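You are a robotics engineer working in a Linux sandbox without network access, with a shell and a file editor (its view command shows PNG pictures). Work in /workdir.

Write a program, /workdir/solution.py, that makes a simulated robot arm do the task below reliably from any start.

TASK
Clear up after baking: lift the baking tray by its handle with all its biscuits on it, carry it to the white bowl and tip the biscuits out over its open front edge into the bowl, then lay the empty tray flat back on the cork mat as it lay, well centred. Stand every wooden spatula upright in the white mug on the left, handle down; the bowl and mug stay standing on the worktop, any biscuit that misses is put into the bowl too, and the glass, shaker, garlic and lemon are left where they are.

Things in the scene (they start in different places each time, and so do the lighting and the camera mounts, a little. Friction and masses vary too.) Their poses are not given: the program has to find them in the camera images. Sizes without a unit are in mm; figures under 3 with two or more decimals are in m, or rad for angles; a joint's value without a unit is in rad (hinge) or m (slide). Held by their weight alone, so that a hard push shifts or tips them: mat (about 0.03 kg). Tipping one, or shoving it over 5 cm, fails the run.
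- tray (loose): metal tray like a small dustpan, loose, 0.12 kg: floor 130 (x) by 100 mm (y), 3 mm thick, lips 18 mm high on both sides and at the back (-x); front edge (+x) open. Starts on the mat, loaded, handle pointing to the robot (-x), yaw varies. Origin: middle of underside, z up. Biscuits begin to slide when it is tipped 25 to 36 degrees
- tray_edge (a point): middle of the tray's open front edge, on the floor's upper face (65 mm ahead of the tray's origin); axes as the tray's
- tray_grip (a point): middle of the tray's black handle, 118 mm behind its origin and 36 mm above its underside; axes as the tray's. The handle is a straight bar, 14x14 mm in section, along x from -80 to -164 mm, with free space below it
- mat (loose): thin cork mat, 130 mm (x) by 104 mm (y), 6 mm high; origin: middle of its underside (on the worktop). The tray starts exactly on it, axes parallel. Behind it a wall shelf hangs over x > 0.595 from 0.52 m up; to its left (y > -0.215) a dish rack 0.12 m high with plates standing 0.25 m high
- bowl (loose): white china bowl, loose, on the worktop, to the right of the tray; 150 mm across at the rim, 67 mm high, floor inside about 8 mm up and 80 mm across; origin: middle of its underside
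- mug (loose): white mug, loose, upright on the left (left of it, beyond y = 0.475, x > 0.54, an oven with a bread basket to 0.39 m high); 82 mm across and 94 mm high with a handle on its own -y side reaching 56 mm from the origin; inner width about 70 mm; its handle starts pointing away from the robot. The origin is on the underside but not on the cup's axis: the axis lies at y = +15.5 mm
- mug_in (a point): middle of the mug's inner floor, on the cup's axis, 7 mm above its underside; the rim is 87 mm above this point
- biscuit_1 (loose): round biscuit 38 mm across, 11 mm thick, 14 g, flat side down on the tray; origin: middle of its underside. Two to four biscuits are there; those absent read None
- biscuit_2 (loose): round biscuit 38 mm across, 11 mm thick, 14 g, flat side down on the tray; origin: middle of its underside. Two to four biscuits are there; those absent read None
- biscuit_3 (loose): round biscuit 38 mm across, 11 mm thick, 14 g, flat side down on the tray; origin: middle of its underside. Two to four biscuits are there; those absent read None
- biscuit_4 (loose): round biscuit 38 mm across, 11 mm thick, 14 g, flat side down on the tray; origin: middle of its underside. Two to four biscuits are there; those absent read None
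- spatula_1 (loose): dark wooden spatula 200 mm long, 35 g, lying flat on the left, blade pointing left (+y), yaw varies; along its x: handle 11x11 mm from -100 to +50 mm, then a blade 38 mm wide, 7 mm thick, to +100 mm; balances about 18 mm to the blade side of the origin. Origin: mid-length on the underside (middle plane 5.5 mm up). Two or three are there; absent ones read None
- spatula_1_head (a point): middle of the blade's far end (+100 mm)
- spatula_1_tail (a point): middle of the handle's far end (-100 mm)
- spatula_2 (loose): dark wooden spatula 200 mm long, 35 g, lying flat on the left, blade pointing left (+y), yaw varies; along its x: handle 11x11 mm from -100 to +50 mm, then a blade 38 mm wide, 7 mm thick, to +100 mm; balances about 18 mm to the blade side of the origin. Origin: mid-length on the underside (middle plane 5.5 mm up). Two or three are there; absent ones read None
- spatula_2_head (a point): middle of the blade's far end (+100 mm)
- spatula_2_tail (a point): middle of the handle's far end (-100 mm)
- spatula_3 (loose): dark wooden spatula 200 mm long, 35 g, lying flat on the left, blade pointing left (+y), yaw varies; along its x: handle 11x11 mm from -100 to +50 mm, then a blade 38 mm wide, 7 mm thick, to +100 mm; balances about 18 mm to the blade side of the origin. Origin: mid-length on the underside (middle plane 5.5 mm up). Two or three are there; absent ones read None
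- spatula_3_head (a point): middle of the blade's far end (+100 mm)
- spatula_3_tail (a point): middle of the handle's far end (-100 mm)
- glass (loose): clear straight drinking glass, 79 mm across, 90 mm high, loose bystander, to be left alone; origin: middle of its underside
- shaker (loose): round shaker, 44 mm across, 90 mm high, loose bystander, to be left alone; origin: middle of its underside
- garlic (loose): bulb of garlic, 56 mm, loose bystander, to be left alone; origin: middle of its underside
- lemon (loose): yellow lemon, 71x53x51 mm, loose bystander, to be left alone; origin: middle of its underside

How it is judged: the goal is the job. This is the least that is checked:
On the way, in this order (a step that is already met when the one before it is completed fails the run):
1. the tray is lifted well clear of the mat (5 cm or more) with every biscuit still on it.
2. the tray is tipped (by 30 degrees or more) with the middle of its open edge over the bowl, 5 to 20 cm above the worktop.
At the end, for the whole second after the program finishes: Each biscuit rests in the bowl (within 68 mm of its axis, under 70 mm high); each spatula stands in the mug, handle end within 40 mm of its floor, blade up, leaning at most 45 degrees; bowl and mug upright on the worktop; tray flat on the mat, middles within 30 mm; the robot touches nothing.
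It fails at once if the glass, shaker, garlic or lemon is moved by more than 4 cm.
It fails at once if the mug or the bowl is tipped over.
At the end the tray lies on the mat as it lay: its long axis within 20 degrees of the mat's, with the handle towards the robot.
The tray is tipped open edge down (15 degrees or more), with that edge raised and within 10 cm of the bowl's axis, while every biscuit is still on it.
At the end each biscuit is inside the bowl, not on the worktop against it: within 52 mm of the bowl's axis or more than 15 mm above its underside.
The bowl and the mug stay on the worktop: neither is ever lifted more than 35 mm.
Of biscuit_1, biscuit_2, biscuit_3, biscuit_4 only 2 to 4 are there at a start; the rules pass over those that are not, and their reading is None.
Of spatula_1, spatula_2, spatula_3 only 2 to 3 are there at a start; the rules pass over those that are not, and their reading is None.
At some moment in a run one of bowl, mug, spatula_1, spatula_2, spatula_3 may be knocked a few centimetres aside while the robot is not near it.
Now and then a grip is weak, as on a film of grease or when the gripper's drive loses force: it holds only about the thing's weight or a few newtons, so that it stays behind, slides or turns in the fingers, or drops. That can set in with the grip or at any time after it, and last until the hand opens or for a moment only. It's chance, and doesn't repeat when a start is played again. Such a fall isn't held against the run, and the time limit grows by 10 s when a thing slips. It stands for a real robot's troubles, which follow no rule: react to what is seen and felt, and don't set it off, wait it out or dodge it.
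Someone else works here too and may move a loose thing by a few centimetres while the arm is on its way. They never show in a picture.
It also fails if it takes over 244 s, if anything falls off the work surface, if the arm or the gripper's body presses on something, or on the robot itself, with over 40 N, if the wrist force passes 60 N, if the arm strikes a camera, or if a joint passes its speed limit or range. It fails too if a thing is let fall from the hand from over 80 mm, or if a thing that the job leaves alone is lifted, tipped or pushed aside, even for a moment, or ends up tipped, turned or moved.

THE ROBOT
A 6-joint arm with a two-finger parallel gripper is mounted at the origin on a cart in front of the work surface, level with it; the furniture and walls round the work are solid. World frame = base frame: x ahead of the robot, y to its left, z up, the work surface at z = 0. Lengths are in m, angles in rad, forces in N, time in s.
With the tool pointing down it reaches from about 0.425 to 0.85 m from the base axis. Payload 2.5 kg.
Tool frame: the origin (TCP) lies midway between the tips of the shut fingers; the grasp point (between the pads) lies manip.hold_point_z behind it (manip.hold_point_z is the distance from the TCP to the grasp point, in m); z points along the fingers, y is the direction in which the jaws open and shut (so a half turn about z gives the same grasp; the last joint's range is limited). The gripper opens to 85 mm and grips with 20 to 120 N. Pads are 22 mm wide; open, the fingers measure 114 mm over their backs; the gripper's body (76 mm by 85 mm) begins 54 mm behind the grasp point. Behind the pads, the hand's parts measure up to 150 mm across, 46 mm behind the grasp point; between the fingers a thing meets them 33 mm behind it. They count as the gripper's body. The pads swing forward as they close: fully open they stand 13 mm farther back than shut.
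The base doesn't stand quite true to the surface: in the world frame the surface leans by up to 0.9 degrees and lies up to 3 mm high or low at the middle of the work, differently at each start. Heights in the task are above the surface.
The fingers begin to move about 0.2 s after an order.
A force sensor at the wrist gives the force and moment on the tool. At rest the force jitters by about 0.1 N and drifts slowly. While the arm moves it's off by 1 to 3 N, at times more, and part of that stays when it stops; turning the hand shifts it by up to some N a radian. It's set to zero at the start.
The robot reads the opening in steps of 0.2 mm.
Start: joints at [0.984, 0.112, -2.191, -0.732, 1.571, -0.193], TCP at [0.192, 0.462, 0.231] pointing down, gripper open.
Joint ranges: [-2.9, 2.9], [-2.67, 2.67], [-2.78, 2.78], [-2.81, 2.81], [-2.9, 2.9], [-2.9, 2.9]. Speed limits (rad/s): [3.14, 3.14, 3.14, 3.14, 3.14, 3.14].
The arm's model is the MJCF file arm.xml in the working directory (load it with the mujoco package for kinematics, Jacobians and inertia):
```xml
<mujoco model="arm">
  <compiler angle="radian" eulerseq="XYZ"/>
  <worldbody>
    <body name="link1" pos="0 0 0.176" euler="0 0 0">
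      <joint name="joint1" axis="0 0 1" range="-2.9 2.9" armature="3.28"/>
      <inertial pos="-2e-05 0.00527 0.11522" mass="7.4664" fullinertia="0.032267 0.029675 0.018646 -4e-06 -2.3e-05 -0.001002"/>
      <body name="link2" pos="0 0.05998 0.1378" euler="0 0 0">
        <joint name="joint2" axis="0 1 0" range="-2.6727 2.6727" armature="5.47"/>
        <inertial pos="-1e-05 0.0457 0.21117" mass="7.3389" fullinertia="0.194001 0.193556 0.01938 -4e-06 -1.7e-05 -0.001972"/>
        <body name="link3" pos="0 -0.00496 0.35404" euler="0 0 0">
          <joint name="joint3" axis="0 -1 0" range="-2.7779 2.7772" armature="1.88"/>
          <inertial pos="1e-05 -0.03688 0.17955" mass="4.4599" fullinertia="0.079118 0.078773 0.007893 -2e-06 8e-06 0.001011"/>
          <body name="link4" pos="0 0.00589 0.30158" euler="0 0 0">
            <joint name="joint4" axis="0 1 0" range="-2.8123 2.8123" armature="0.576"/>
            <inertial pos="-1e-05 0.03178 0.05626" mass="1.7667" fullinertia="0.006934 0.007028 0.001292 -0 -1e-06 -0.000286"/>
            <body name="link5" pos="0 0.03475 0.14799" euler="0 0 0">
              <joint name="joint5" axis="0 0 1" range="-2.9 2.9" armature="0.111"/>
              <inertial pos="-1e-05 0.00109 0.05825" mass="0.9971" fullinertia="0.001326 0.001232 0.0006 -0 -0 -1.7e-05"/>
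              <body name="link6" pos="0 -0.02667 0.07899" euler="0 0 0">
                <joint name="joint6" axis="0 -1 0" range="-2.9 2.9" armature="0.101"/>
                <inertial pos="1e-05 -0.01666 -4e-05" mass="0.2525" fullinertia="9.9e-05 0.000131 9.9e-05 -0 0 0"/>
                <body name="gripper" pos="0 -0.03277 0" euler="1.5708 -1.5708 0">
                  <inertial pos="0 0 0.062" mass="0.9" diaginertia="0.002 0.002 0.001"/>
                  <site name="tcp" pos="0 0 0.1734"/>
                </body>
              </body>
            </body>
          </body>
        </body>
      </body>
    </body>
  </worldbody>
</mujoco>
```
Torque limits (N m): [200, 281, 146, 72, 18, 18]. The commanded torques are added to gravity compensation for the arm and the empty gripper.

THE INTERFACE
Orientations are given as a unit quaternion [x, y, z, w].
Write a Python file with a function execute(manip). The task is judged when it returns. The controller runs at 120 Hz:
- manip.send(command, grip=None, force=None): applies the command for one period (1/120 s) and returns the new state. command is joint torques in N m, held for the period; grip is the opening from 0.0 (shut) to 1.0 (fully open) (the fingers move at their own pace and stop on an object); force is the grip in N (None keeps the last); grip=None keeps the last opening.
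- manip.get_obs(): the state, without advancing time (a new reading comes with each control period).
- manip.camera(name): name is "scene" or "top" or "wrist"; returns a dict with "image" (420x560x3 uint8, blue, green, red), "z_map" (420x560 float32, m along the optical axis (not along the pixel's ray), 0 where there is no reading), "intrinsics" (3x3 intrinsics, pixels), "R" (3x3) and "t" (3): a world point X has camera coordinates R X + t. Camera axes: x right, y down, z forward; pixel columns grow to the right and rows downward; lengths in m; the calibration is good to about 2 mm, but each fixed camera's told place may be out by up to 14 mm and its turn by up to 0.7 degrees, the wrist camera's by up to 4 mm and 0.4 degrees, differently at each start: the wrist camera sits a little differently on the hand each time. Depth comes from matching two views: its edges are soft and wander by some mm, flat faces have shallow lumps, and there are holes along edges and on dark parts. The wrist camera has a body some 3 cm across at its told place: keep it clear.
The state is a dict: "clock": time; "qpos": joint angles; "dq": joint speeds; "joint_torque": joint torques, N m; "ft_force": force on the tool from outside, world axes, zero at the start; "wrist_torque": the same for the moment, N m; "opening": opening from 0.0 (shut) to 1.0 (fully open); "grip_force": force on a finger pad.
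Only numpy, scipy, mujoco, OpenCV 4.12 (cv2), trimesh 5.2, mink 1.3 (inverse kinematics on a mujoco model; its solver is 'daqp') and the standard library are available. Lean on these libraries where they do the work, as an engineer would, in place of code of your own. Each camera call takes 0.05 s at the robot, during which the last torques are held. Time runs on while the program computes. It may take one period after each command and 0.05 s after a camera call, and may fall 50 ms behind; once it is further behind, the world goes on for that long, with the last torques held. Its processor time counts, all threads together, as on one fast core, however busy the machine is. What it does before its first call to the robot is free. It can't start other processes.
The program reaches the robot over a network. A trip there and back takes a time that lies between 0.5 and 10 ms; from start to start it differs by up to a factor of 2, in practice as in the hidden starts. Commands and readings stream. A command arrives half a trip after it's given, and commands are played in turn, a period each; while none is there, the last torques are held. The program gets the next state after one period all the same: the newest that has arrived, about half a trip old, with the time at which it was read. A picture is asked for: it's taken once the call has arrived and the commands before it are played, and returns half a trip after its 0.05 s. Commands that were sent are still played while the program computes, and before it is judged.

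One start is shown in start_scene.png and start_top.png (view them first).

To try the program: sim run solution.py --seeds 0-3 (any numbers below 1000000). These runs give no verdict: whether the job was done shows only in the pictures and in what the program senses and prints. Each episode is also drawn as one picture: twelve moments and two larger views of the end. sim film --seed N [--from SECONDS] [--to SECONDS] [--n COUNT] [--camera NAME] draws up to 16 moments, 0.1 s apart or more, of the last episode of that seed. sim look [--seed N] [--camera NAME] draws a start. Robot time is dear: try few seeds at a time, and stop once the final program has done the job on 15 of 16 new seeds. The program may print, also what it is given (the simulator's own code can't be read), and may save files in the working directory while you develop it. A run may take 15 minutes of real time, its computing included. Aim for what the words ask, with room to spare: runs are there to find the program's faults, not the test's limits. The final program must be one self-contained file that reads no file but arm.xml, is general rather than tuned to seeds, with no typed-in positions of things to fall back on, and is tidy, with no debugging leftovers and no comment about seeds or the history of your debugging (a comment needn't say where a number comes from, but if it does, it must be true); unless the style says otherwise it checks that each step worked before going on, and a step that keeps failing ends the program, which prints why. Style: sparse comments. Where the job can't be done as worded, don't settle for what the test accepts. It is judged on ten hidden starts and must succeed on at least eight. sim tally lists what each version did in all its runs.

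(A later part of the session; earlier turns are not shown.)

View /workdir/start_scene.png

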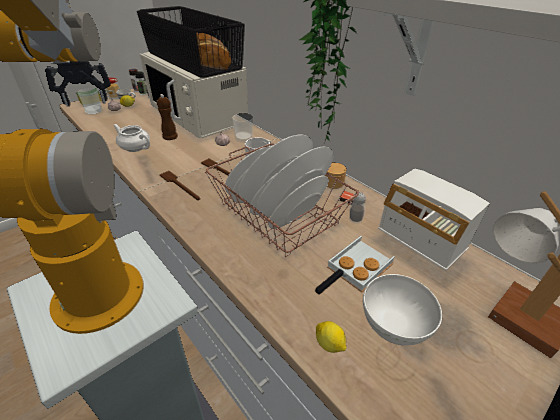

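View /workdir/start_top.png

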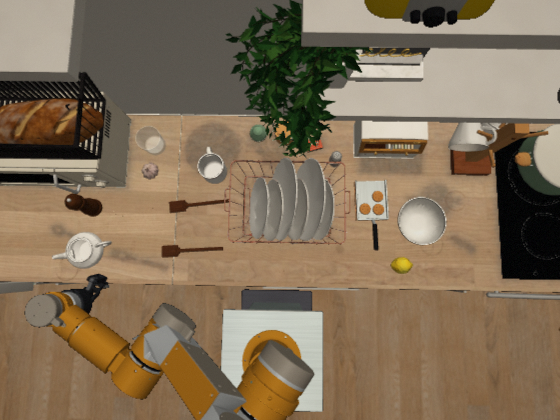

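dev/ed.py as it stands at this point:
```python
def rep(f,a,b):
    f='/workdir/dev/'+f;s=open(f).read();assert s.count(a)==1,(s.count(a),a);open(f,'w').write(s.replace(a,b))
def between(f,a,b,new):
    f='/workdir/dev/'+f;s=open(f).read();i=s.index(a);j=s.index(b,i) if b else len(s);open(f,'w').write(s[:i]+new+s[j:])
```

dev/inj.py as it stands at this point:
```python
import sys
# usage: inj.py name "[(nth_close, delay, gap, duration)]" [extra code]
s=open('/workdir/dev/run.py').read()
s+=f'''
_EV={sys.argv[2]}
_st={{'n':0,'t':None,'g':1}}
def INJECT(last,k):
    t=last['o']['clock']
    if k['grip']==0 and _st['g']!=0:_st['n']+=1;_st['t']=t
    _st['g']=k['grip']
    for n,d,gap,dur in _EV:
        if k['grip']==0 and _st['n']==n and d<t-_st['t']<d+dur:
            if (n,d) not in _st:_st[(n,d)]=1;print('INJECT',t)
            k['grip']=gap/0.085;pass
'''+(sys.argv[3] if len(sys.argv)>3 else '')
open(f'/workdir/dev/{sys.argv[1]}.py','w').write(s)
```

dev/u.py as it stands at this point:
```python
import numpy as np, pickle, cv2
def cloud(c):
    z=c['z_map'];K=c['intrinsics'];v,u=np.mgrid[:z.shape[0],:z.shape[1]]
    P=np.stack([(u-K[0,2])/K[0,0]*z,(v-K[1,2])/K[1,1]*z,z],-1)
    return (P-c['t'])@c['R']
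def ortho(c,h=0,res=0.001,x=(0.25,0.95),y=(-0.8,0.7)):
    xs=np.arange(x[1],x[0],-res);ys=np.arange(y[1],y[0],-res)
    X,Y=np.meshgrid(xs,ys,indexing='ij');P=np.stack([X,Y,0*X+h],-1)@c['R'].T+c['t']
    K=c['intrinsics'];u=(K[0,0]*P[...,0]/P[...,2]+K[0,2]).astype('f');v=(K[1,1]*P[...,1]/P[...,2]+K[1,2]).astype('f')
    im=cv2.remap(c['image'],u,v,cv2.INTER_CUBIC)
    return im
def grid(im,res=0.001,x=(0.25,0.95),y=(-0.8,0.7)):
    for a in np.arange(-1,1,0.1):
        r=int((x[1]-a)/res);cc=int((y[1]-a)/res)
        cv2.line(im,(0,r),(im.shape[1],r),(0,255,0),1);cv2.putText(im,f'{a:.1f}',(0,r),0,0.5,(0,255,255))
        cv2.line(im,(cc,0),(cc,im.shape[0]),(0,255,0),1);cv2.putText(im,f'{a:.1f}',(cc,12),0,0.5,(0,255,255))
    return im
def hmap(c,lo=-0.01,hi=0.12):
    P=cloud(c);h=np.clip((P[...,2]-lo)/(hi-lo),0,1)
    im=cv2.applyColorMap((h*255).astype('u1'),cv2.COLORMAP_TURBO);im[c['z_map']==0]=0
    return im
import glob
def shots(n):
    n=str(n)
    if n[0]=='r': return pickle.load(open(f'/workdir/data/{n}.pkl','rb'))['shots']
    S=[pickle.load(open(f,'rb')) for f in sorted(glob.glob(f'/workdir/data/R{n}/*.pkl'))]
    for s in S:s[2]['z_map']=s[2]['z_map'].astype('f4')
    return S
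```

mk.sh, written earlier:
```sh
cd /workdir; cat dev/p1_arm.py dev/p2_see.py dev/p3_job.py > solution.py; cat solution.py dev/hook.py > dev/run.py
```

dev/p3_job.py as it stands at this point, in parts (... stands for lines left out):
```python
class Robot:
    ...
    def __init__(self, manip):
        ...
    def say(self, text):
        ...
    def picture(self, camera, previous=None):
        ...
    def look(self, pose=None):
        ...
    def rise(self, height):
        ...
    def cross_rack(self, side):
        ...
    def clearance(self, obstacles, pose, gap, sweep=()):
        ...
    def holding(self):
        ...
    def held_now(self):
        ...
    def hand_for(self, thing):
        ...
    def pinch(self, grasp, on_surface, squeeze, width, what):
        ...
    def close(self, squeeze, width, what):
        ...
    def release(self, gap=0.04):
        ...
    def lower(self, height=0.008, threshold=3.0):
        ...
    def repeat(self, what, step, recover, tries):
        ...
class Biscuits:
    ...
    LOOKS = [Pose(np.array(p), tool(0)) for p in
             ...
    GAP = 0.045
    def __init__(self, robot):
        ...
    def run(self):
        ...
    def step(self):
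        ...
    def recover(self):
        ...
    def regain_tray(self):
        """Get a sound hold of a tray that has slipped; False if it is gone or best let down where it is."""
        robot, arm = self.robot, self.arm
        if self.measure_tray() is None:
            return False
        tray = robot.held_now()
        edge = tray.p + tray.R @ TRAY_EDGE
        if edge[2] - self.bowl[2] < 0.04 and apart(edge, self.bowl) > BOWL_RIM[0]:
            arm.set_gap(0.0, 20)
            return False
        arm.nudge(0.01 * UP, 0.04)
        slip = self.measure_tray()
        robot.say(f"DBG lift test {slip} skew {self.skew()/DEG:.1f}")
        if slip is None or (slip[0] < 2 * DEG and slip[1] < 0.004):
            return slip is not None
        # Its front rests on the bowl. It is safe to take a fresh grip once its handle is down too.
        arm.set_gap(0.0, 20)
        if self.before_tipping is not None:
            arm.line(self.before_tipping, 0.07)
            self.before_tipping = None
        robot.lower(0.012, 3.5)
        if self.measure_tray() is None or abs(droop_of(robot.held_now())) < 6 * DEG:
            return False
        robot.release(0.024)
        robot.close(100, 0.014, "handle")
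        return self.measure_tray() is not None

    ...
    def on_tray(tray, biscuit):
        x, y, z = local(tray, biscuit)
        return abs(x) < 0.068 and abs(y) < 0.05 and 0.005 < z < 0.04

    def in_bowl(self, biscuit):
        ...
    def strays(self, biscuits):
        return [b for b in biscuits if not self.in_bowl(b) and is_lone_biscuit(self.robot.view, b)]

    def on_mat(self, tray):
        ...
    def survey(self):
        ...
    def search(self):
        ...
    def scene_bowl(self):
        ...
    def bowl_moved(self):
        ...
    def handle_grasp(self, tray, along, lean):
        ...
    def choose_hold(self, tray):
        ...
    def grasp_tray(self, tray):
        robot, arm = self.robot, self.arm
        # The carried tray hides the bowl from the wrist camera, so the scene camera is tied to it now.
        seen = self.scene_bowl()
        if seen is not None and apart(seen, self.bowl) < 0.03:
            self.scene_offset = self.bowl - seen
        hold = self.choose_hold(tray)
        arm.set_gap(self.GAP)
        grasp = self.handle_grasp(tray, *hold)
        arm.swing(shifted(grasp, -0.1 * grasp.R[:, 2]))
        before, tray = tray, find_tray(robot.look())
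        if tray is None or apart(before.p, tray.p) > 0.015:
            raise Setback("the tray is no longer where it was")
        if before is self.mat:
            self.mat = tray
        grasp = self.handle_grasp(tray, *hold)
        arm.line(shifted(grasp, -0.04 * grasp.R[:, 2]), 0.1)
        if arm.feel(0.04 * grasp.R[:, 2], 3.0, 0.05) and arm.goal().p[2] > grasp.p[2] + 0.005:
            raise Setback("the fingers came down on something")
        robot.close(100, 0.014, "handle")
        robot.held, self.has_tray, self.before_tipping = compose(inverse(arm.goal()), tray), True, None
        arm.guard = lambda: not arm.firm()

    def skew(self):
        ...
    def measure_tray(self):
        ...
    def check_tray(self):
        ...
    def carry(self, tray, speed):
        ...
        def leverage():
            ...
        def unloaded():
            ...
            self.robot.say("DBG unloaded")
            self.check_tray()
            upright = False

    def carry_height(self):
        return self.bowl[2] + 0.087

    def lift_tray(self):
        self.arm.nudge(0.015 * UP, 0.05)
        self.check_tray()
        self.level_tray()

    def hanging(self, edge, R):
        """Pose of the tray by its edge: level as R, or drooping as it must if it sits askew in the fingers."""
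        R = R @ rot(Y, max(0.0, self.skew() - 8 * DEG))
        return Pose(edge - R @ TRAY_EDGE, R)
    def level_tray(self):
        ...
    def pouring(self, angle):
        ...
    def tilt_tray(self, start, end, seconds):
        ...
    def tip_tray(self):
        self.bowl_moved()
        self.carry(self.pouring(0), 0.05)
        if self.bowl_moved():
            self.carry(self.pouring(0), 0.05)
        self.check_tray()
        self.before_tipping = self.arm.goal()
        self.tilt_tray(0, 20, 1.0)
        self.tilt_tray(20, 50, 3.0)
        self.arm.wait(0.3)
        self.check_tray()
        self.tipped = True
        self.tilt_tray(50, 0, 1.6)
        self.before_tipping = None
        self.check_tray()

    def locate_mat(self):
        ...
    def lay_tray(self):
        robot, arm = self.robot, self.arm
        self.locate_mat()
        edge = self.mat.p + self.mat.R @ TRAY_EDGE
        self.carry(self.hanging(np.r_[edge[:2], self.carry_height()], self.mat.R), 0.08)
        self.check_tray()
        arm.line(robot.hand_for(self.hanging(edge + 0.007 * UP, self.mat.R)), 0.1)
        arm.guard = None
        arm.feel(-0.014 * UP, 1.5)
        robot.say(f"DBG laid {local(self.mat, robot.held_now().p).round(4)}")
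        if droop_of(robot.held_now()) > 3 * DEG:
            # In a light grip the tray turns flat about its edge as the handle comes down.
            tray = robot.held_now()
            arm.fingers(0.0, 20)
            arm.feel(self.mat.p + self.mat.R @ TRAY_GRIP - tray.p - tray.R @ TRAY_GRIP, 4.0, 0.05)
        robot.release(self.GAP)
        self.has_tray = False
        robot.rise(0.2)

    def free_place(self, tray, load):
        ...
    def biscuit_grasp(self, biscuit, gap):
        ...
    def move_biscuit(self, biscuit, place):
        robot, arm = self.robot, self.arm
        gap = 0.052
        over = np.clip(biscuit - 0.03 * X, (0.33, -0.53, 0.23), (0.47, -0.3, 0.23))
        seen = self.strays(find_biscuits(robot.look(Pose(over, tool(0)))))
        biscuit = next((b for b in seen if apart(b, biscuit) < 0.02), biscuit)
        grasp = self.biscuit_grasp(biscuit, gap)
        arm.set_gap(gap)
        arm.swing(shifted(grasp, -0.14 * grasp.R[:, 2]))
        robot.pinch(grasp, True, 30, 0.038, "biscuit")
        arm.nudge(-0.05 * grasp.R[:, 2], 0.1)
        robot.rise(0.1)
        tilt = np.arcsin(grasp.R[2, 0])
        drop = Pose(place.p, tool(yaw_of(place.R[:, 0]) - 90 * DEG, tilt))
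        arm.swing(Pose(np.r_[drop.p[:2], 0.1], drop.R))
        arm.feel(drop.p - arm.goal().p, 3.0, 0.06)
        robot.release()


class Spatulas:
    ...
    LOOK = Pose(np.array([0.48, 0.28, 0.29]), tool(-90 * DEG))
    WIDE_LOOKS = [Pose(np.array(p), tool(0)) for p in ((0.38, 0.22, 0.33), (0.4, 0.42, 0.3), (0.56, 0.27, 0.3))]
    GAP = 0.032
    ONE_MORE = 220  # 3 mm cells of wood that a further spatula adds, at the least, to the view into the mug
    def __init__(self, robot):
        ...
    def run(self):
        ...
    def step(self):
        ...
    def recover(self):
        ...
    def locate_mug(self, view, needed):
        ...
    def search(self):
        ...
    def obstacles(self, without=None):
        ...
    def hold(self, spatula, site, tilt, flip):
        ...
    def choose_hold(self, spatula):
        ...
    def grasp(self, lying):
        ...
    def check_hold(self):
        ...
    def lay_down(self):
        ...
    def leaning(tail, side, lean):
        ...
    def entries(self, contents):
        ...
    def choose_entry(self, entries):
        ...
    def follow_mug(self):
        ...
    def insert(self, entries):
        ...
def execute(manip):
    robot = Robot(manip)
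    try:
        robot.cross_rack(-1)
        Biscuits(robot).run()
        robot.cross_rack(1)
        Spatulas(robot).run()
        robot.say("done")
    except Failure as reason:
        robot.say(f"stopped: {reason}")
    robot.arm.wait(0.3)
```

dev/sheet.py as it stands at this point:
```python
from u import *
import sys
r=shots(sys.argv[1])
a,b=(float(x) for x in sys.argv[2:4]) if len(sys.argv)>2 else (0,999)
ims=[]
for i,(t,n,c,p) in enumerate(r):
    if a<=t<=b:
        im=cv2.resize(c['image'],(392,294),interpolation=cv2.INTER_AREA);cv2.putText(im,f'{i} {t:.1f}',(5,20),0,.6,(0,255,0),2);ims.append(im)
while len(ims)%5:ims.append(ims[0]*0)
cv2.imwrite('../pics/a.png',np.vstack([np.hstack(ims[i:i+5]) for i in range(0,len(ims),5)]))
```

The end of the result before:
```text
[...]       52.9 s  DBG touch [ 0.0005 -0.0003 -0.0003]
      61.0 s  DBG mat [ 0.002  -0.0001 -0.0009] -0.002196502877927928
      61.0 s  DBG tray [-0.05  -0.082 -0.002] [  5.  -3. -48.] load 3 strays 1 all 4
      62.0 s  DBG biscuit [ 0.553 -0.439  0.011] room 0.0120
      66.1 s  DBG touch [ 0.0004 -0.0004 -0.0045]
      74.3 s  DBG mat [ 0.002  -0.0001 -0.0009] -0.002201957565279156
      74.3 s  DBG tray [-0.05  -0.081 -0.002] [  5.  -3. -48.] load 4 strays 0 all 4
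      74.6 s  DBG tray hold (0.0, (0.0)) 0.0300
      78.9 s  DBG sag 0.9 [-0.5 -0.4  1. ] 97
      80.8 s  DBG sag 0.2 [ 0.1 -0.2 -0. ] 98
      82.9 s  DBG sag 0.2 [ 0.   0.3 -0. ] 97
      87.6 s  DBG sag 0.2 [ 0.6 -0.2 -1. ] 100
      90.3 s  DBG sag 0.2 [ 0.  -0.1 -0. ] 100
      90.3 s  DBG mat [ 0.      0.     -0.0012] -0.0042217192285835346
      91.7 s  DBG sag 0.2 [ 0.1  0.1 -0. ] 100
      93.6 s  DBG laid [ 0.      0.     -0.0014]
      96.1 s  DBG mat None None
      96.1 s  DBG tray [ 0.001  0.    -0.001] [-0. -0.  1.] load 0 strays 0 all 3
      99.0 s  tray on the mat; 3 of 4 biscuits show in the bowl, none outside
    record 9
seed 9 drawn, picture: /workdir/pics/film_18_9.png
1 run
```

```bash
cd /workdir; sim film --seed 6 --from 11 --to 27 --n 16; sim film --seed 9 --from 10 --to 25 --n 16; cd dev; python sheet.py 8 11 33
```

View /workdir/pics/part_4_6.png

View /workdir/pics/part_5_9.png

View /workdir/pics/a.png

```text
picture: /workdir/pics/part_4_6.png
picture: /workdir/pics/part_5_9.png
```

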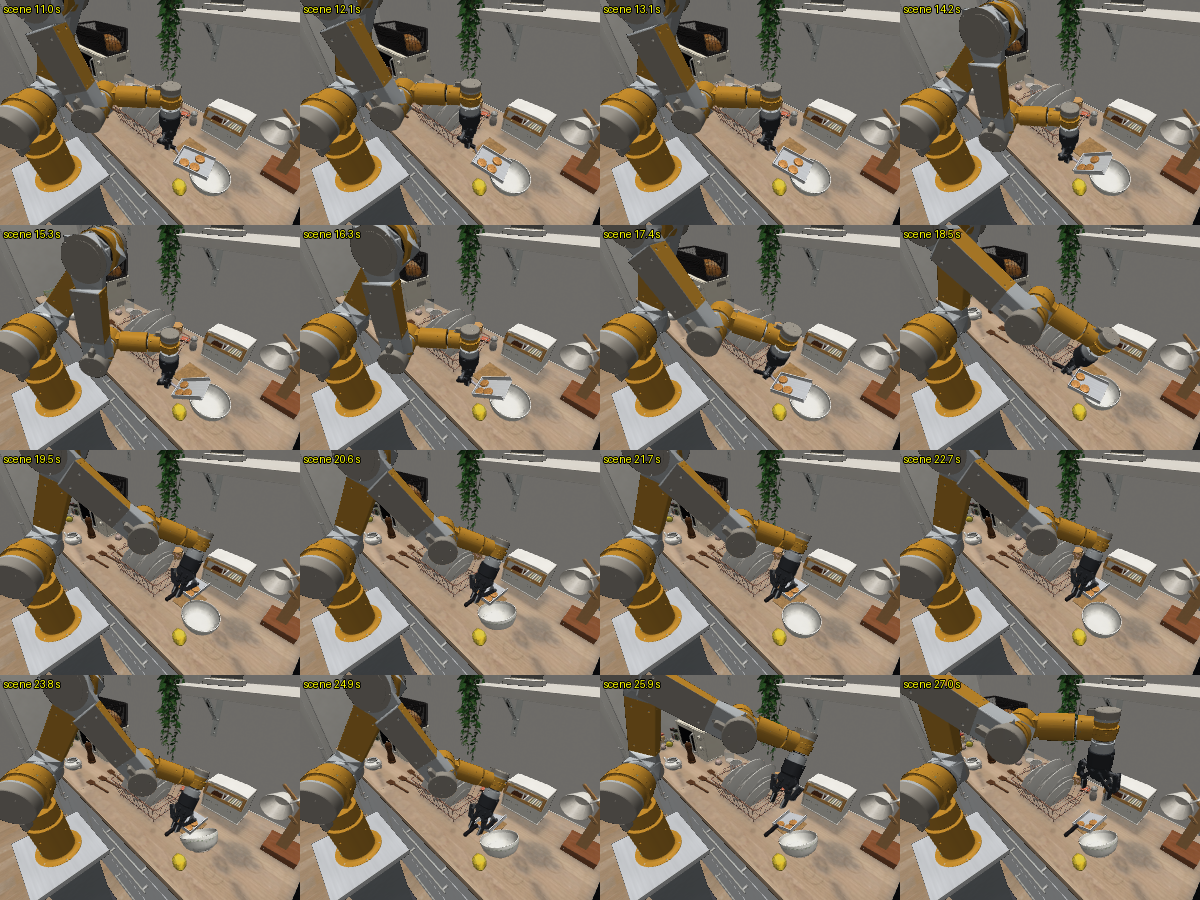

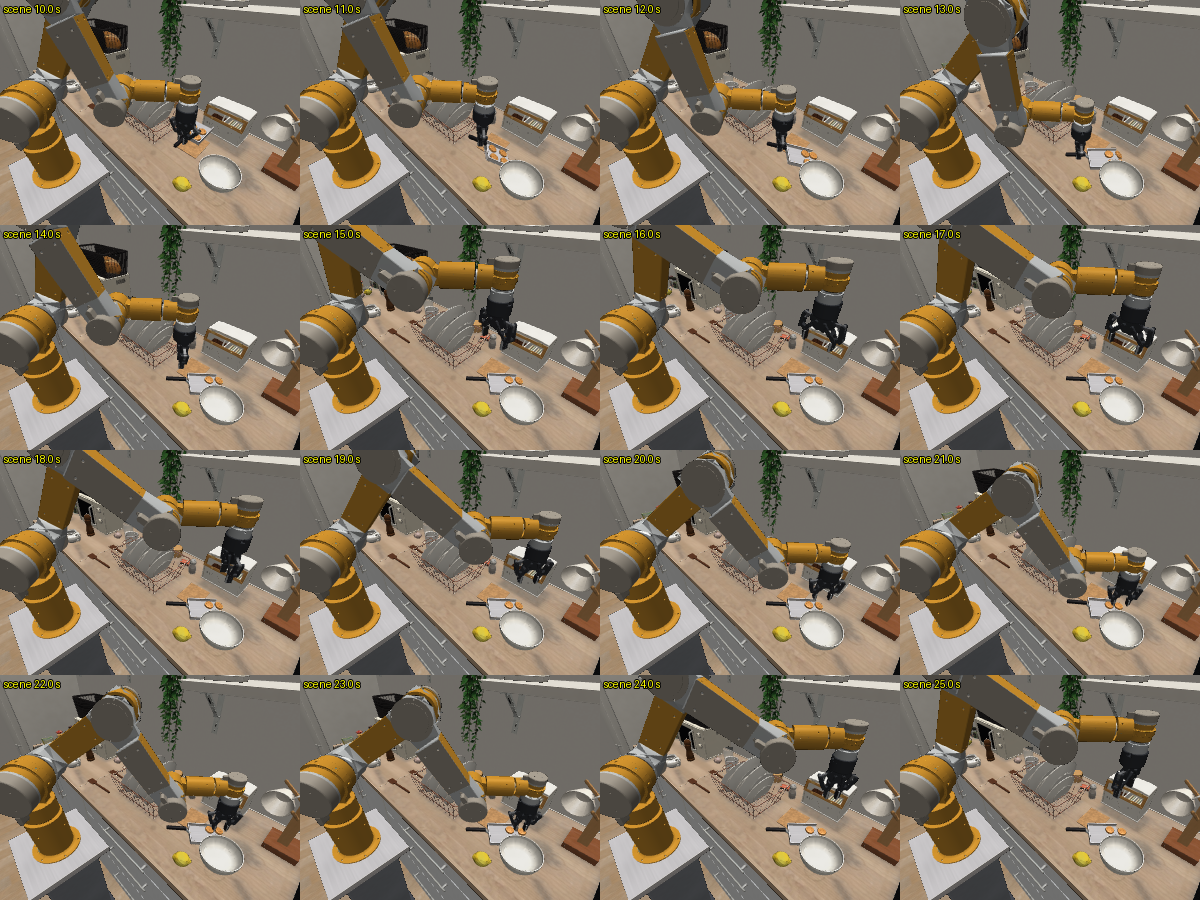

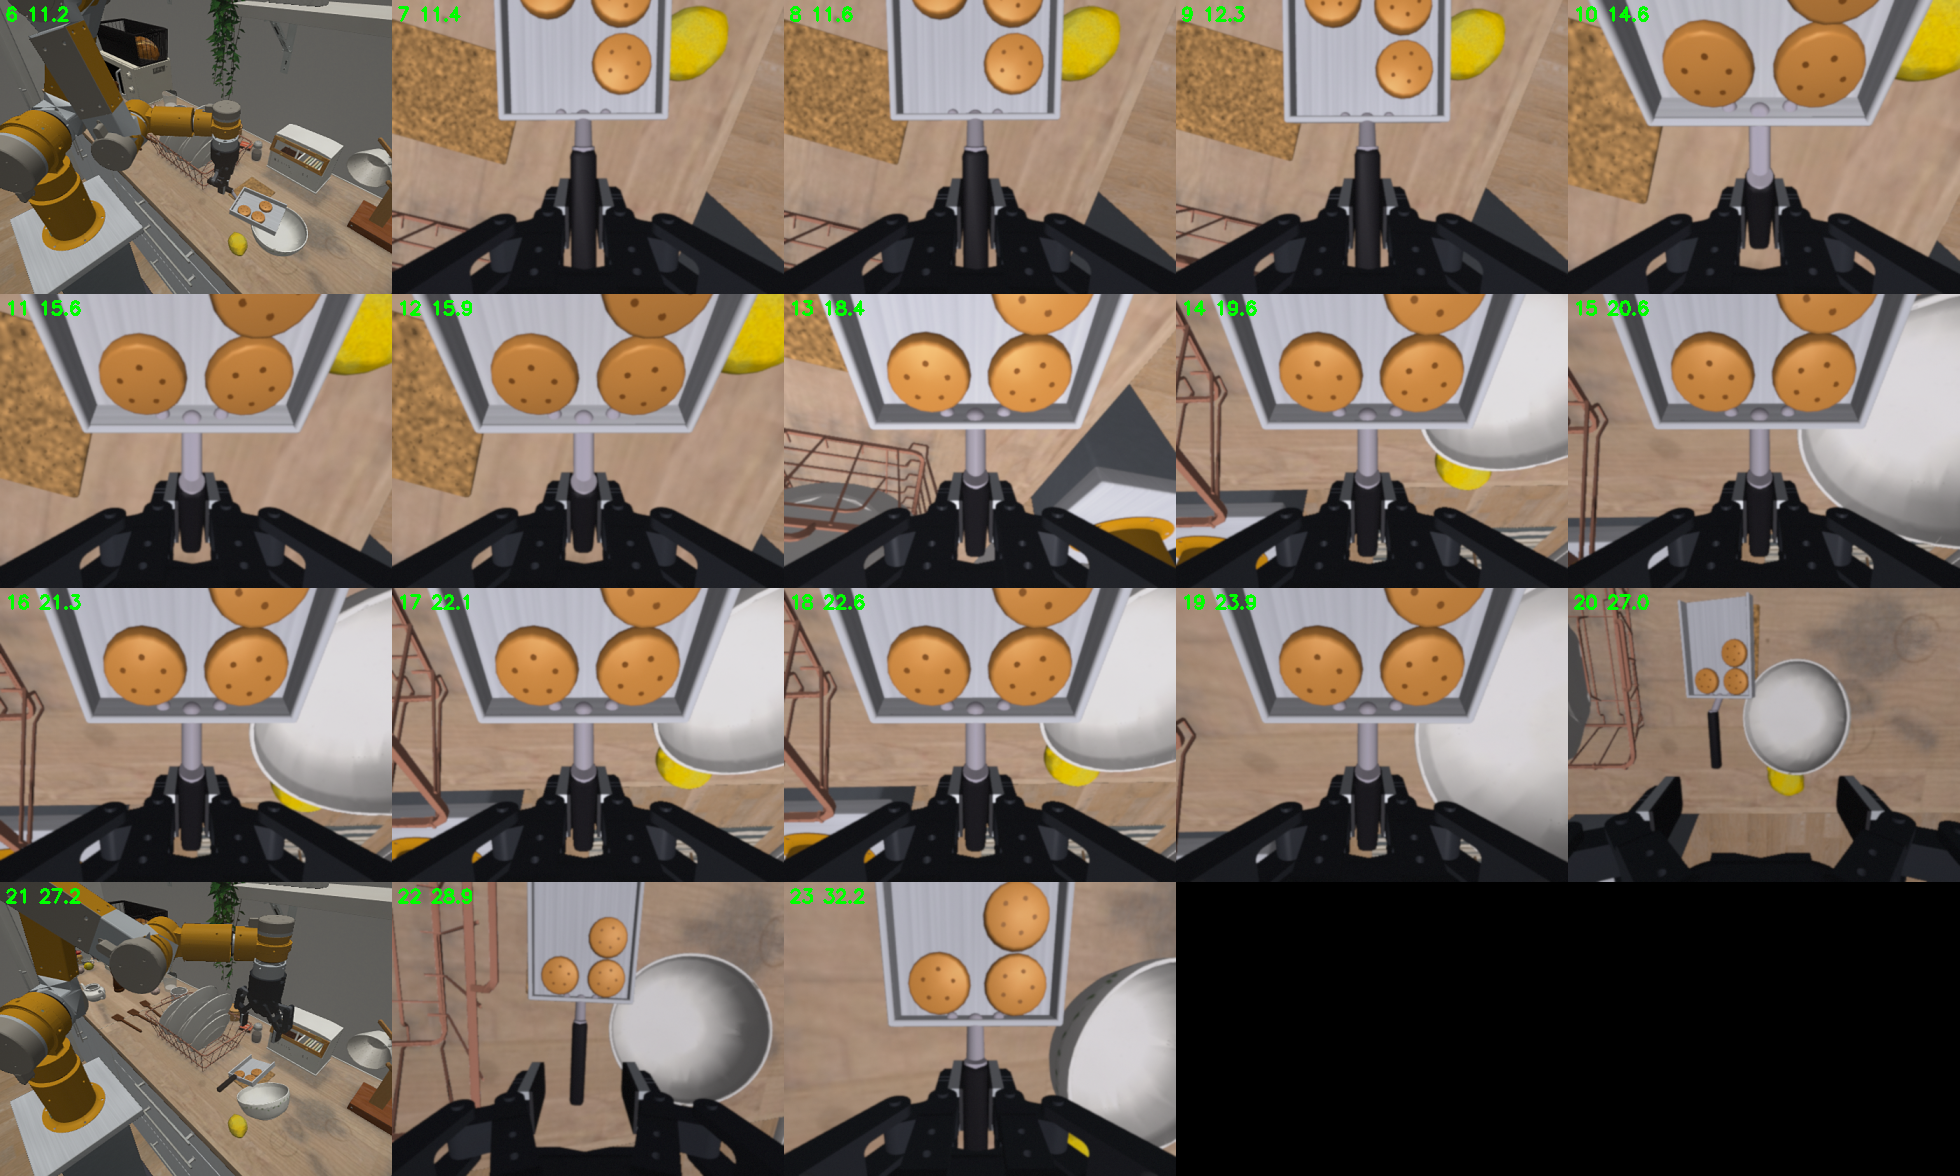

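```bash
cd /workdir/dev; python - <<'E'
from ed import *
rep('p3_job.py',"""        seen = self.scene_bowl()
        if seen is not None and apart(seen, self.bowl) < 0.03:
            self.scene_offset = self.bowl - seen
""","""        seen = self.scene_bowl() if self.scene_offset is None else None
        if seen is not None and apart(seen, self.bowl) < 0.035:
            self.scene_offset = self.bowl - seen
""")
rep('p3_job.py',"""        robot.close(100, 0.014, "handle")
        robot.held, self.has""","""        self.bowl_moved()
        robot.close(100, 0.014, "handle")
        robot.held, self.has""")
rep('p3_job.py',"""    def lift_tray(self):
        self.arm.nudge(0.015 * UP, 0.05)
        self.check_tray()
""",'''    def sidestep(self, tray):
        """The least shift that takes a flat tray out from under the bowl's rim, short of the rack."""
        shifts = np.array(list(product(np.arange(-8, 9) * 0.005, np.arange(8) * 0.004, [0.0])))
        gaps = np.linalg.norm(np.maximum(np.abs(local(tray, self.bowl - shifts)[:, :2]) - (0.065, 0.052), 0), axis=1)
        left = max((tray.p + tray.R @ (x, 0.052, 0))[1] for x in (-0.065, 0.065))
        cost = 20 * np.maximum(0, BOWL_RIM[0] + 0.008 - gaps) + np.linalg.norm(shifts, axis=1)
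        cost[(shifts[:, 1] > 0) & (left + shifts[:, 1] > RACK_SIDE - 0.008)] = np.inf
        return shifts[cost.argmin()]

    def lift_tray(self):
        tray = self.robot.held_now()
        self.arm.nudge(0.012 * UP, 0.05)
        self.check_tray()
        aside = self.sidestep(tray)
        if aside.any() and abs(droop_of(tray)) < 8 * DEG:
            self.robot.say(f"DBG sidestep {aside}")
            self.arm.nudge(aside, 0.05)
''')
rep('p3_job.py',"""        self.carry(self.hanging(np.r_[edge[:2], self.carry_height()], self.mat.R), 0.08)
        self.check_tray()
        arm.line(robot.hand_for(self.hanging(edge + 0.007 * UP, self.mat.R)), 0.1)
""","""        self.carry(self.hanging(np.r_[edge[:2], self.carry_height()], self.mat.R), 0.08)
        self.bowl_moved()
        aside = self.sidestep(self.mat)
        if aside.any():
            robot.say(f"DBG sidestep {aside}")
            arm.nudge(aside, 0.05)
        self.check_tray()
        above = robot.hand_for(self.hanging(edge + 0.007 * UP, self.mat.R))
        if arm.feel(above.p + aside - arm.goal().p, 2.5, 0.08) and arm.goal().p[2] > above.p[2] + 0.01:
            raise Setback("something is in the tray's way down")
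        arm.line(above, 0.04)
""")
rep('p3_job.py',"return abs(x) < 0.068 and","return -0.065 < x < 0.059 and")
rep('p3_job.py',"        return [b for b in biscuits if not self.in_bowl(b) and is_lone_biscuit(self.robot.view, b)]",
"""        strays = [b for b in biscuits if not self.in_bowl(b) and is_lone_biscuit(self.robot.view, b)]
        return sorted(strays, key=lambda b: sum(apart(b, other) < 0.05 for other in biscuits))""")
rep('p3_job.py',"gap = 0.052","gap = 0.055")
E
sh mk.sh
python inj.py ia "[(1,6.2,0.01382,99)]"; python inj.py ib "[(1,4.0,0.01382,99)]"; python inj.py ic "[(1,7.8,0.0145,99)]";  python inj.py id "[]" "
_p=Biscuits.pouring
Biscuits.pouring=lambda s,a: shifted(_p(s,a),0.06*X+0.01*UP*min(1,a*3))
"
for f in ia ib ic id; do sed -i 's/^        robot.cross_rack(1)$/        return/' $f.py; done; cd ..
(sim run dev/ia.py --seeds 10 > /tmp/a.txt 2>&1 & sim run dev/ib.py --seeds 6 > /tmp/b.txt 2>&1 & sim run dev/ic.py --seeds 11 > /tmp/c.txt 2>&1 & sim run dev/id.py --seeds 12 > /tmp/d.txt 2>&1; wait); cat /tmp/[abcd].txt | grep -v "DBG bowl\|refined\|mat None" | sed 's/np.float64//g' | awk '!(/DBG sag/ && $5<3 && $5>-3)'
```

```text
seed 10: ran (56.12 s, 0.07 s of it while the program computed)
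  peaks (forces smoothed over 0.04 s; joint_speed as a share of its limit): {'wrist_N': 4.68, 'joint_speed': 0.69}; upsets: ['spatula_1 knocked at 14.6 s']
  printed:
       4.0 s  2 biscuits on the tray
       4.0 s  DBG tray [0. 0. 0.] [0. 0. 0.] load 2 strays 0 all 2
       4.2 s  DBG tray hold (0.0, (0.0)) 0.0148
       8.7 s  DBG sag 3.0 [ 1.4  3.8 -2.1] 42
       9.9 s  DBG sag 3.0 [ 0.8 -0.2 -0. ] 97
    INJECT 13.6417
      14.0 s  setback: the grip gave way
      14.2 s  DBG sag 6.5 [1.9 0.4 0.8] 6
      14.8 s  DBG lift test ((0.027925268031913635), (0.0010277215961029137)) skew 13.6
      17.4 s  DBG sag 5.1 [ 1.3 -0.  -1.1] 5
      17.4 s  setback: the tray has slipped in the fingers
      18.2 s  DBG sag 3.0 [ 0.4 -0.2 -0. ] 4
      18.2 s  DBG lift test ((0.05235987755983435), (0.0003945579292719112)) skew 21.2
      20.9 s  DBG sag -41.8 [-6.6 -0.1  0.8] 4
      22.0 s  DBG unloaded
      28.4 s  DBG laid [-0.      0.      0.0036]
      30.9 s  DBG tray [ 0.002  0.003 -0.001] [-0. -0.  1.] load 0 strays 0 all 1
      30.9 s  DBG tray hold (0.0, (0.0)) 0.0149
      45.6 s  DBG mat [ 0.0081 -0.0014  0.0007] 0.004721061629194592
      49.3 s  DBG laid [-0.      0.      0.0012]
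      51.8 s  DBG tray [-0.001  0.002 -0.001] [-0. -0.  0.] load 0 strays 0 all 1
      54.7 s  tray on the mat; 1 of 2 biscuits show in the bowl, none outside
    record 11
seed 10 drawn, picture: /workdir/pics/film_24_10.png
1 run
seed 6: ran (50.14 s, 0.17 s of it while the program computed)
  peaks (forces smoothed over 0.04 s; joint_speed as a share of its limit): {'wrist_N': 6.21, 'joint_speed': 0.7}; upsets: ['bowl knocked at 17.7 s']
  printed:
       4.0 s  3 biscuits on the tray
       4.0 s  DBG tray [0. 0. 0.] [0. 0. 0.] load 3 strays 0 all 3
       4.3 s  DBG tray hold (0.0, (0.0)) 0.0203
    INJECT 11.5
      11.7 s  setback: the grip gave way
      11.9 s  DBG sag 8.6 [ 1.5 -0.1 -0.2] 5
      12.6 s  DBG sag 3.7 [ 0.6 -0.3 -0. ] 4
      12.6 s  DBG lift test ((0.06457718232379471), (0.0006042302902472793)) skew 12.9
      15.1 s  DBG sag -48.8 [-4.   0.2 -3. ] 5
      16.2 s  DBG unloaded
      20.1 s  the bowl has moved
      20.1 s  DBG sidestep [0.    0.028 0.   ]
      24.1 s  DBG laid [-0.      0.      0.0012]
      26.8 s  DBG tray [0.    0.002 0.001] [ 0. -0.  2.] load 3 strays 0 all 3
      26.8 s  DBG tray hold (0.0, (0.0)) 0.0194
      31.3 s  DBG sidestep [0.    0.004 0.   ]
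      42.0 s  DBG mat [-0.      0.      0.0002] 0.0041918543941062035
      43.2 s  DBG sidestep [0.    0.004 0.   ]
      46.2 s  DBG laid [ 0.     -0.     -0.0016]
      48.7 s  DBG tray [0.001 0.002 0.001] [ 0. -0.  1.] load 0 strays 0 all 3
      48.7 s  tray on the mat; 3 of 3 biscuits show in the bowl, none outside
    record 10
seed 6 drawn, picture: /workdir/pics/film_23_6.png
1 run
seed 11: ran (65.05 s, 0.19 s of it while the program computed)
  peaks (forces smoothed over 0.04 s; joint_speed as a share of its limit): {'wrist_N': 5.42, 'joint_speed': 0.7}; upsets: ['spatula_1 knocked at 20.9 s']
  printed:
       4.0 s  4 biscuits on the tray
       4.0 s  DBG tray [0. 0. 0.] [0. 0. 0.] load 4 strays 0 all 4
       4.3 s  DBG tray hold (0.0, (0.0)) 0.0095
    INJECT 15.3417
      15.6 s  setback: the grip gave way
      16.5 s  DBG sag 37.3 [ 70.9  -2.  -84.2] 0
      16.5 s  DBG lift test ((0.6510078109938919), (0.11001795376006478)) skew 37.8
      21.2 s  DBG sag 73.7 [-73.4   3.8 165.4] 0
      22.3 s  DBG sag 24.0 [44.2 -2.4 -4.3] 97
      22.6 s  DBG unloaded
      22.8 s  DBG sag 12.8 [-16.8  -0.8  19.2] 97
      22.8 s  setback: the tray has slipped in the fingers
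      23.1 s  DBG sag 3.0 [-6.1  0.1  4.3] 97
      26.2 s  DBG mat [ 0.0022 -0.0018 -0.0015] 0.0028430304692651067
      26.2 s  DBG tray [-0.126 -0.088  0.046] [-16. -27. -68.] load 0 strays 0 all 4
      26.2 s  DBG tray hold (0.016, (0.0)) 0.0108
      36.9 s  DBG laid [ 0.     -0.      0.0031]
      39.6 s  DBG tray [-0.002  0.001 -0.002] [ 0. -0.  1.] load 0 strays 0 all 4
      39.6 s  DBG tray hold (0.0, (0.0)) 0.0098
      54.4 s  DBG mat [ 0.0036  0.0044 -0.0007] 0.0028344164660896037
      58.1 s  DBG laid [ 0.     -0.      0.0001]
      60.7 s  DBG tray [ 0.001  0.001 -0.002] [-0. -0.  2.] load 0 strays 0 all 3
      63.7 s  tray on the mat; 3 of 4 biscuits show in the bowl, none outside
    record 13
seed 11 drawn, picture: /workdir/pics/film_25_11.png
1 run
seed 12: ran (66.89 s, 0.13 s of it while the program computed)
  peaks (forces smoothed over 0.04 s; joint_speed as a share of its limit): {'wrist_N': 7.02, 'joint_speed': 0.7}; upsets: ['mug knocked at 13.6 s']
  printed:
       4.0 s  4 biscuits on the tray
       4.0 s  DBG tray [0. 0. 0.] [0. 0. 0.] load 4 strays 0 all 4
       4.2 s  DBG tray hold (0.0, (0.0)) 0.0110
       8.2 s  setback: the grip gave way
      11.5 s  DBG tray [ 0.     0.004 -0.   ] [-0.  0.  1.] load 4 strays 0 all 4
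      11.5 s  DBG tray hold (0.0, (0.0)) 0.0104
      27.3 s  DBG mat [ 0.0022 -0.0018 -0.0001] 0.0026942223078622075
      31.4 s  DBG laid [-0.      0.     -0.0006]
      34.2 s  DBG tray [ 0.001  0.003 -0.   ] [-0. -0.  1.] load 0 strays 1 all 3
      35.3 s  DBG biscuit [ 0.578 -0.489  0.018] room 0.0150
      40.8 s  DBG touch [ 0.0003 -0.0003 -0.0065]
      47.9 s  DBG tray [-0.     0.003 -0.   ] [-0.  0.  1.] load 0 strays 0 all 3
      49.6 s  DBG biscuit [ 0.639 -0.501  0.018] room 0.0300
      55.2 s  DBG touch [ 0.0003 -0.0004 -0.0064]
      62.5 s  DBG tray [ 0.001  0.003 -0.   ] [-0. -0.  1.] load 0 strays 0 all 3
      65.5 s  tray on the mat; 3 of 4 biscuits show in the bowl, none outside
    record 12
seed 12 drawn, picture: /workdir/pics/film_22_12.png
1 run
```

```bash
cd /workdir; sim film --seed 11 --from 15 --to 27 --n 16; cd dev; python - <<'E'
from u import *
ims=[]
for n,ts in ((11,(14.2,14.8,17.4,18.2,20.9,30.9,51.8)),(13,(15.8,16.5,21.2,22.3,26.2,60.7)),(12,(34.2,47.9,62.5,63.5,64.5,65.5)),(10,(48.7,))):
  S=shots(n)
  for t in ts:
    s=min(S,key=lambda s:abs(s[0]-t));im=cv2.resize(s[2]['image'],(392,294));cv2.putText(im,f'R{n} {s[0]:.1f}',(5,20),0,.6,(0,255,0),2);ims.append(im)
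cv2.imwrite('../pics/a.png',np.vstack([np.hstack(ims[i:i+5]) for i in range(0,20,5)]))
E
```

View /workdir/pics/part_6_11.png

View /workdir/pics/a.png

```text
picture: /workdir/pics/part_6_11.png
```

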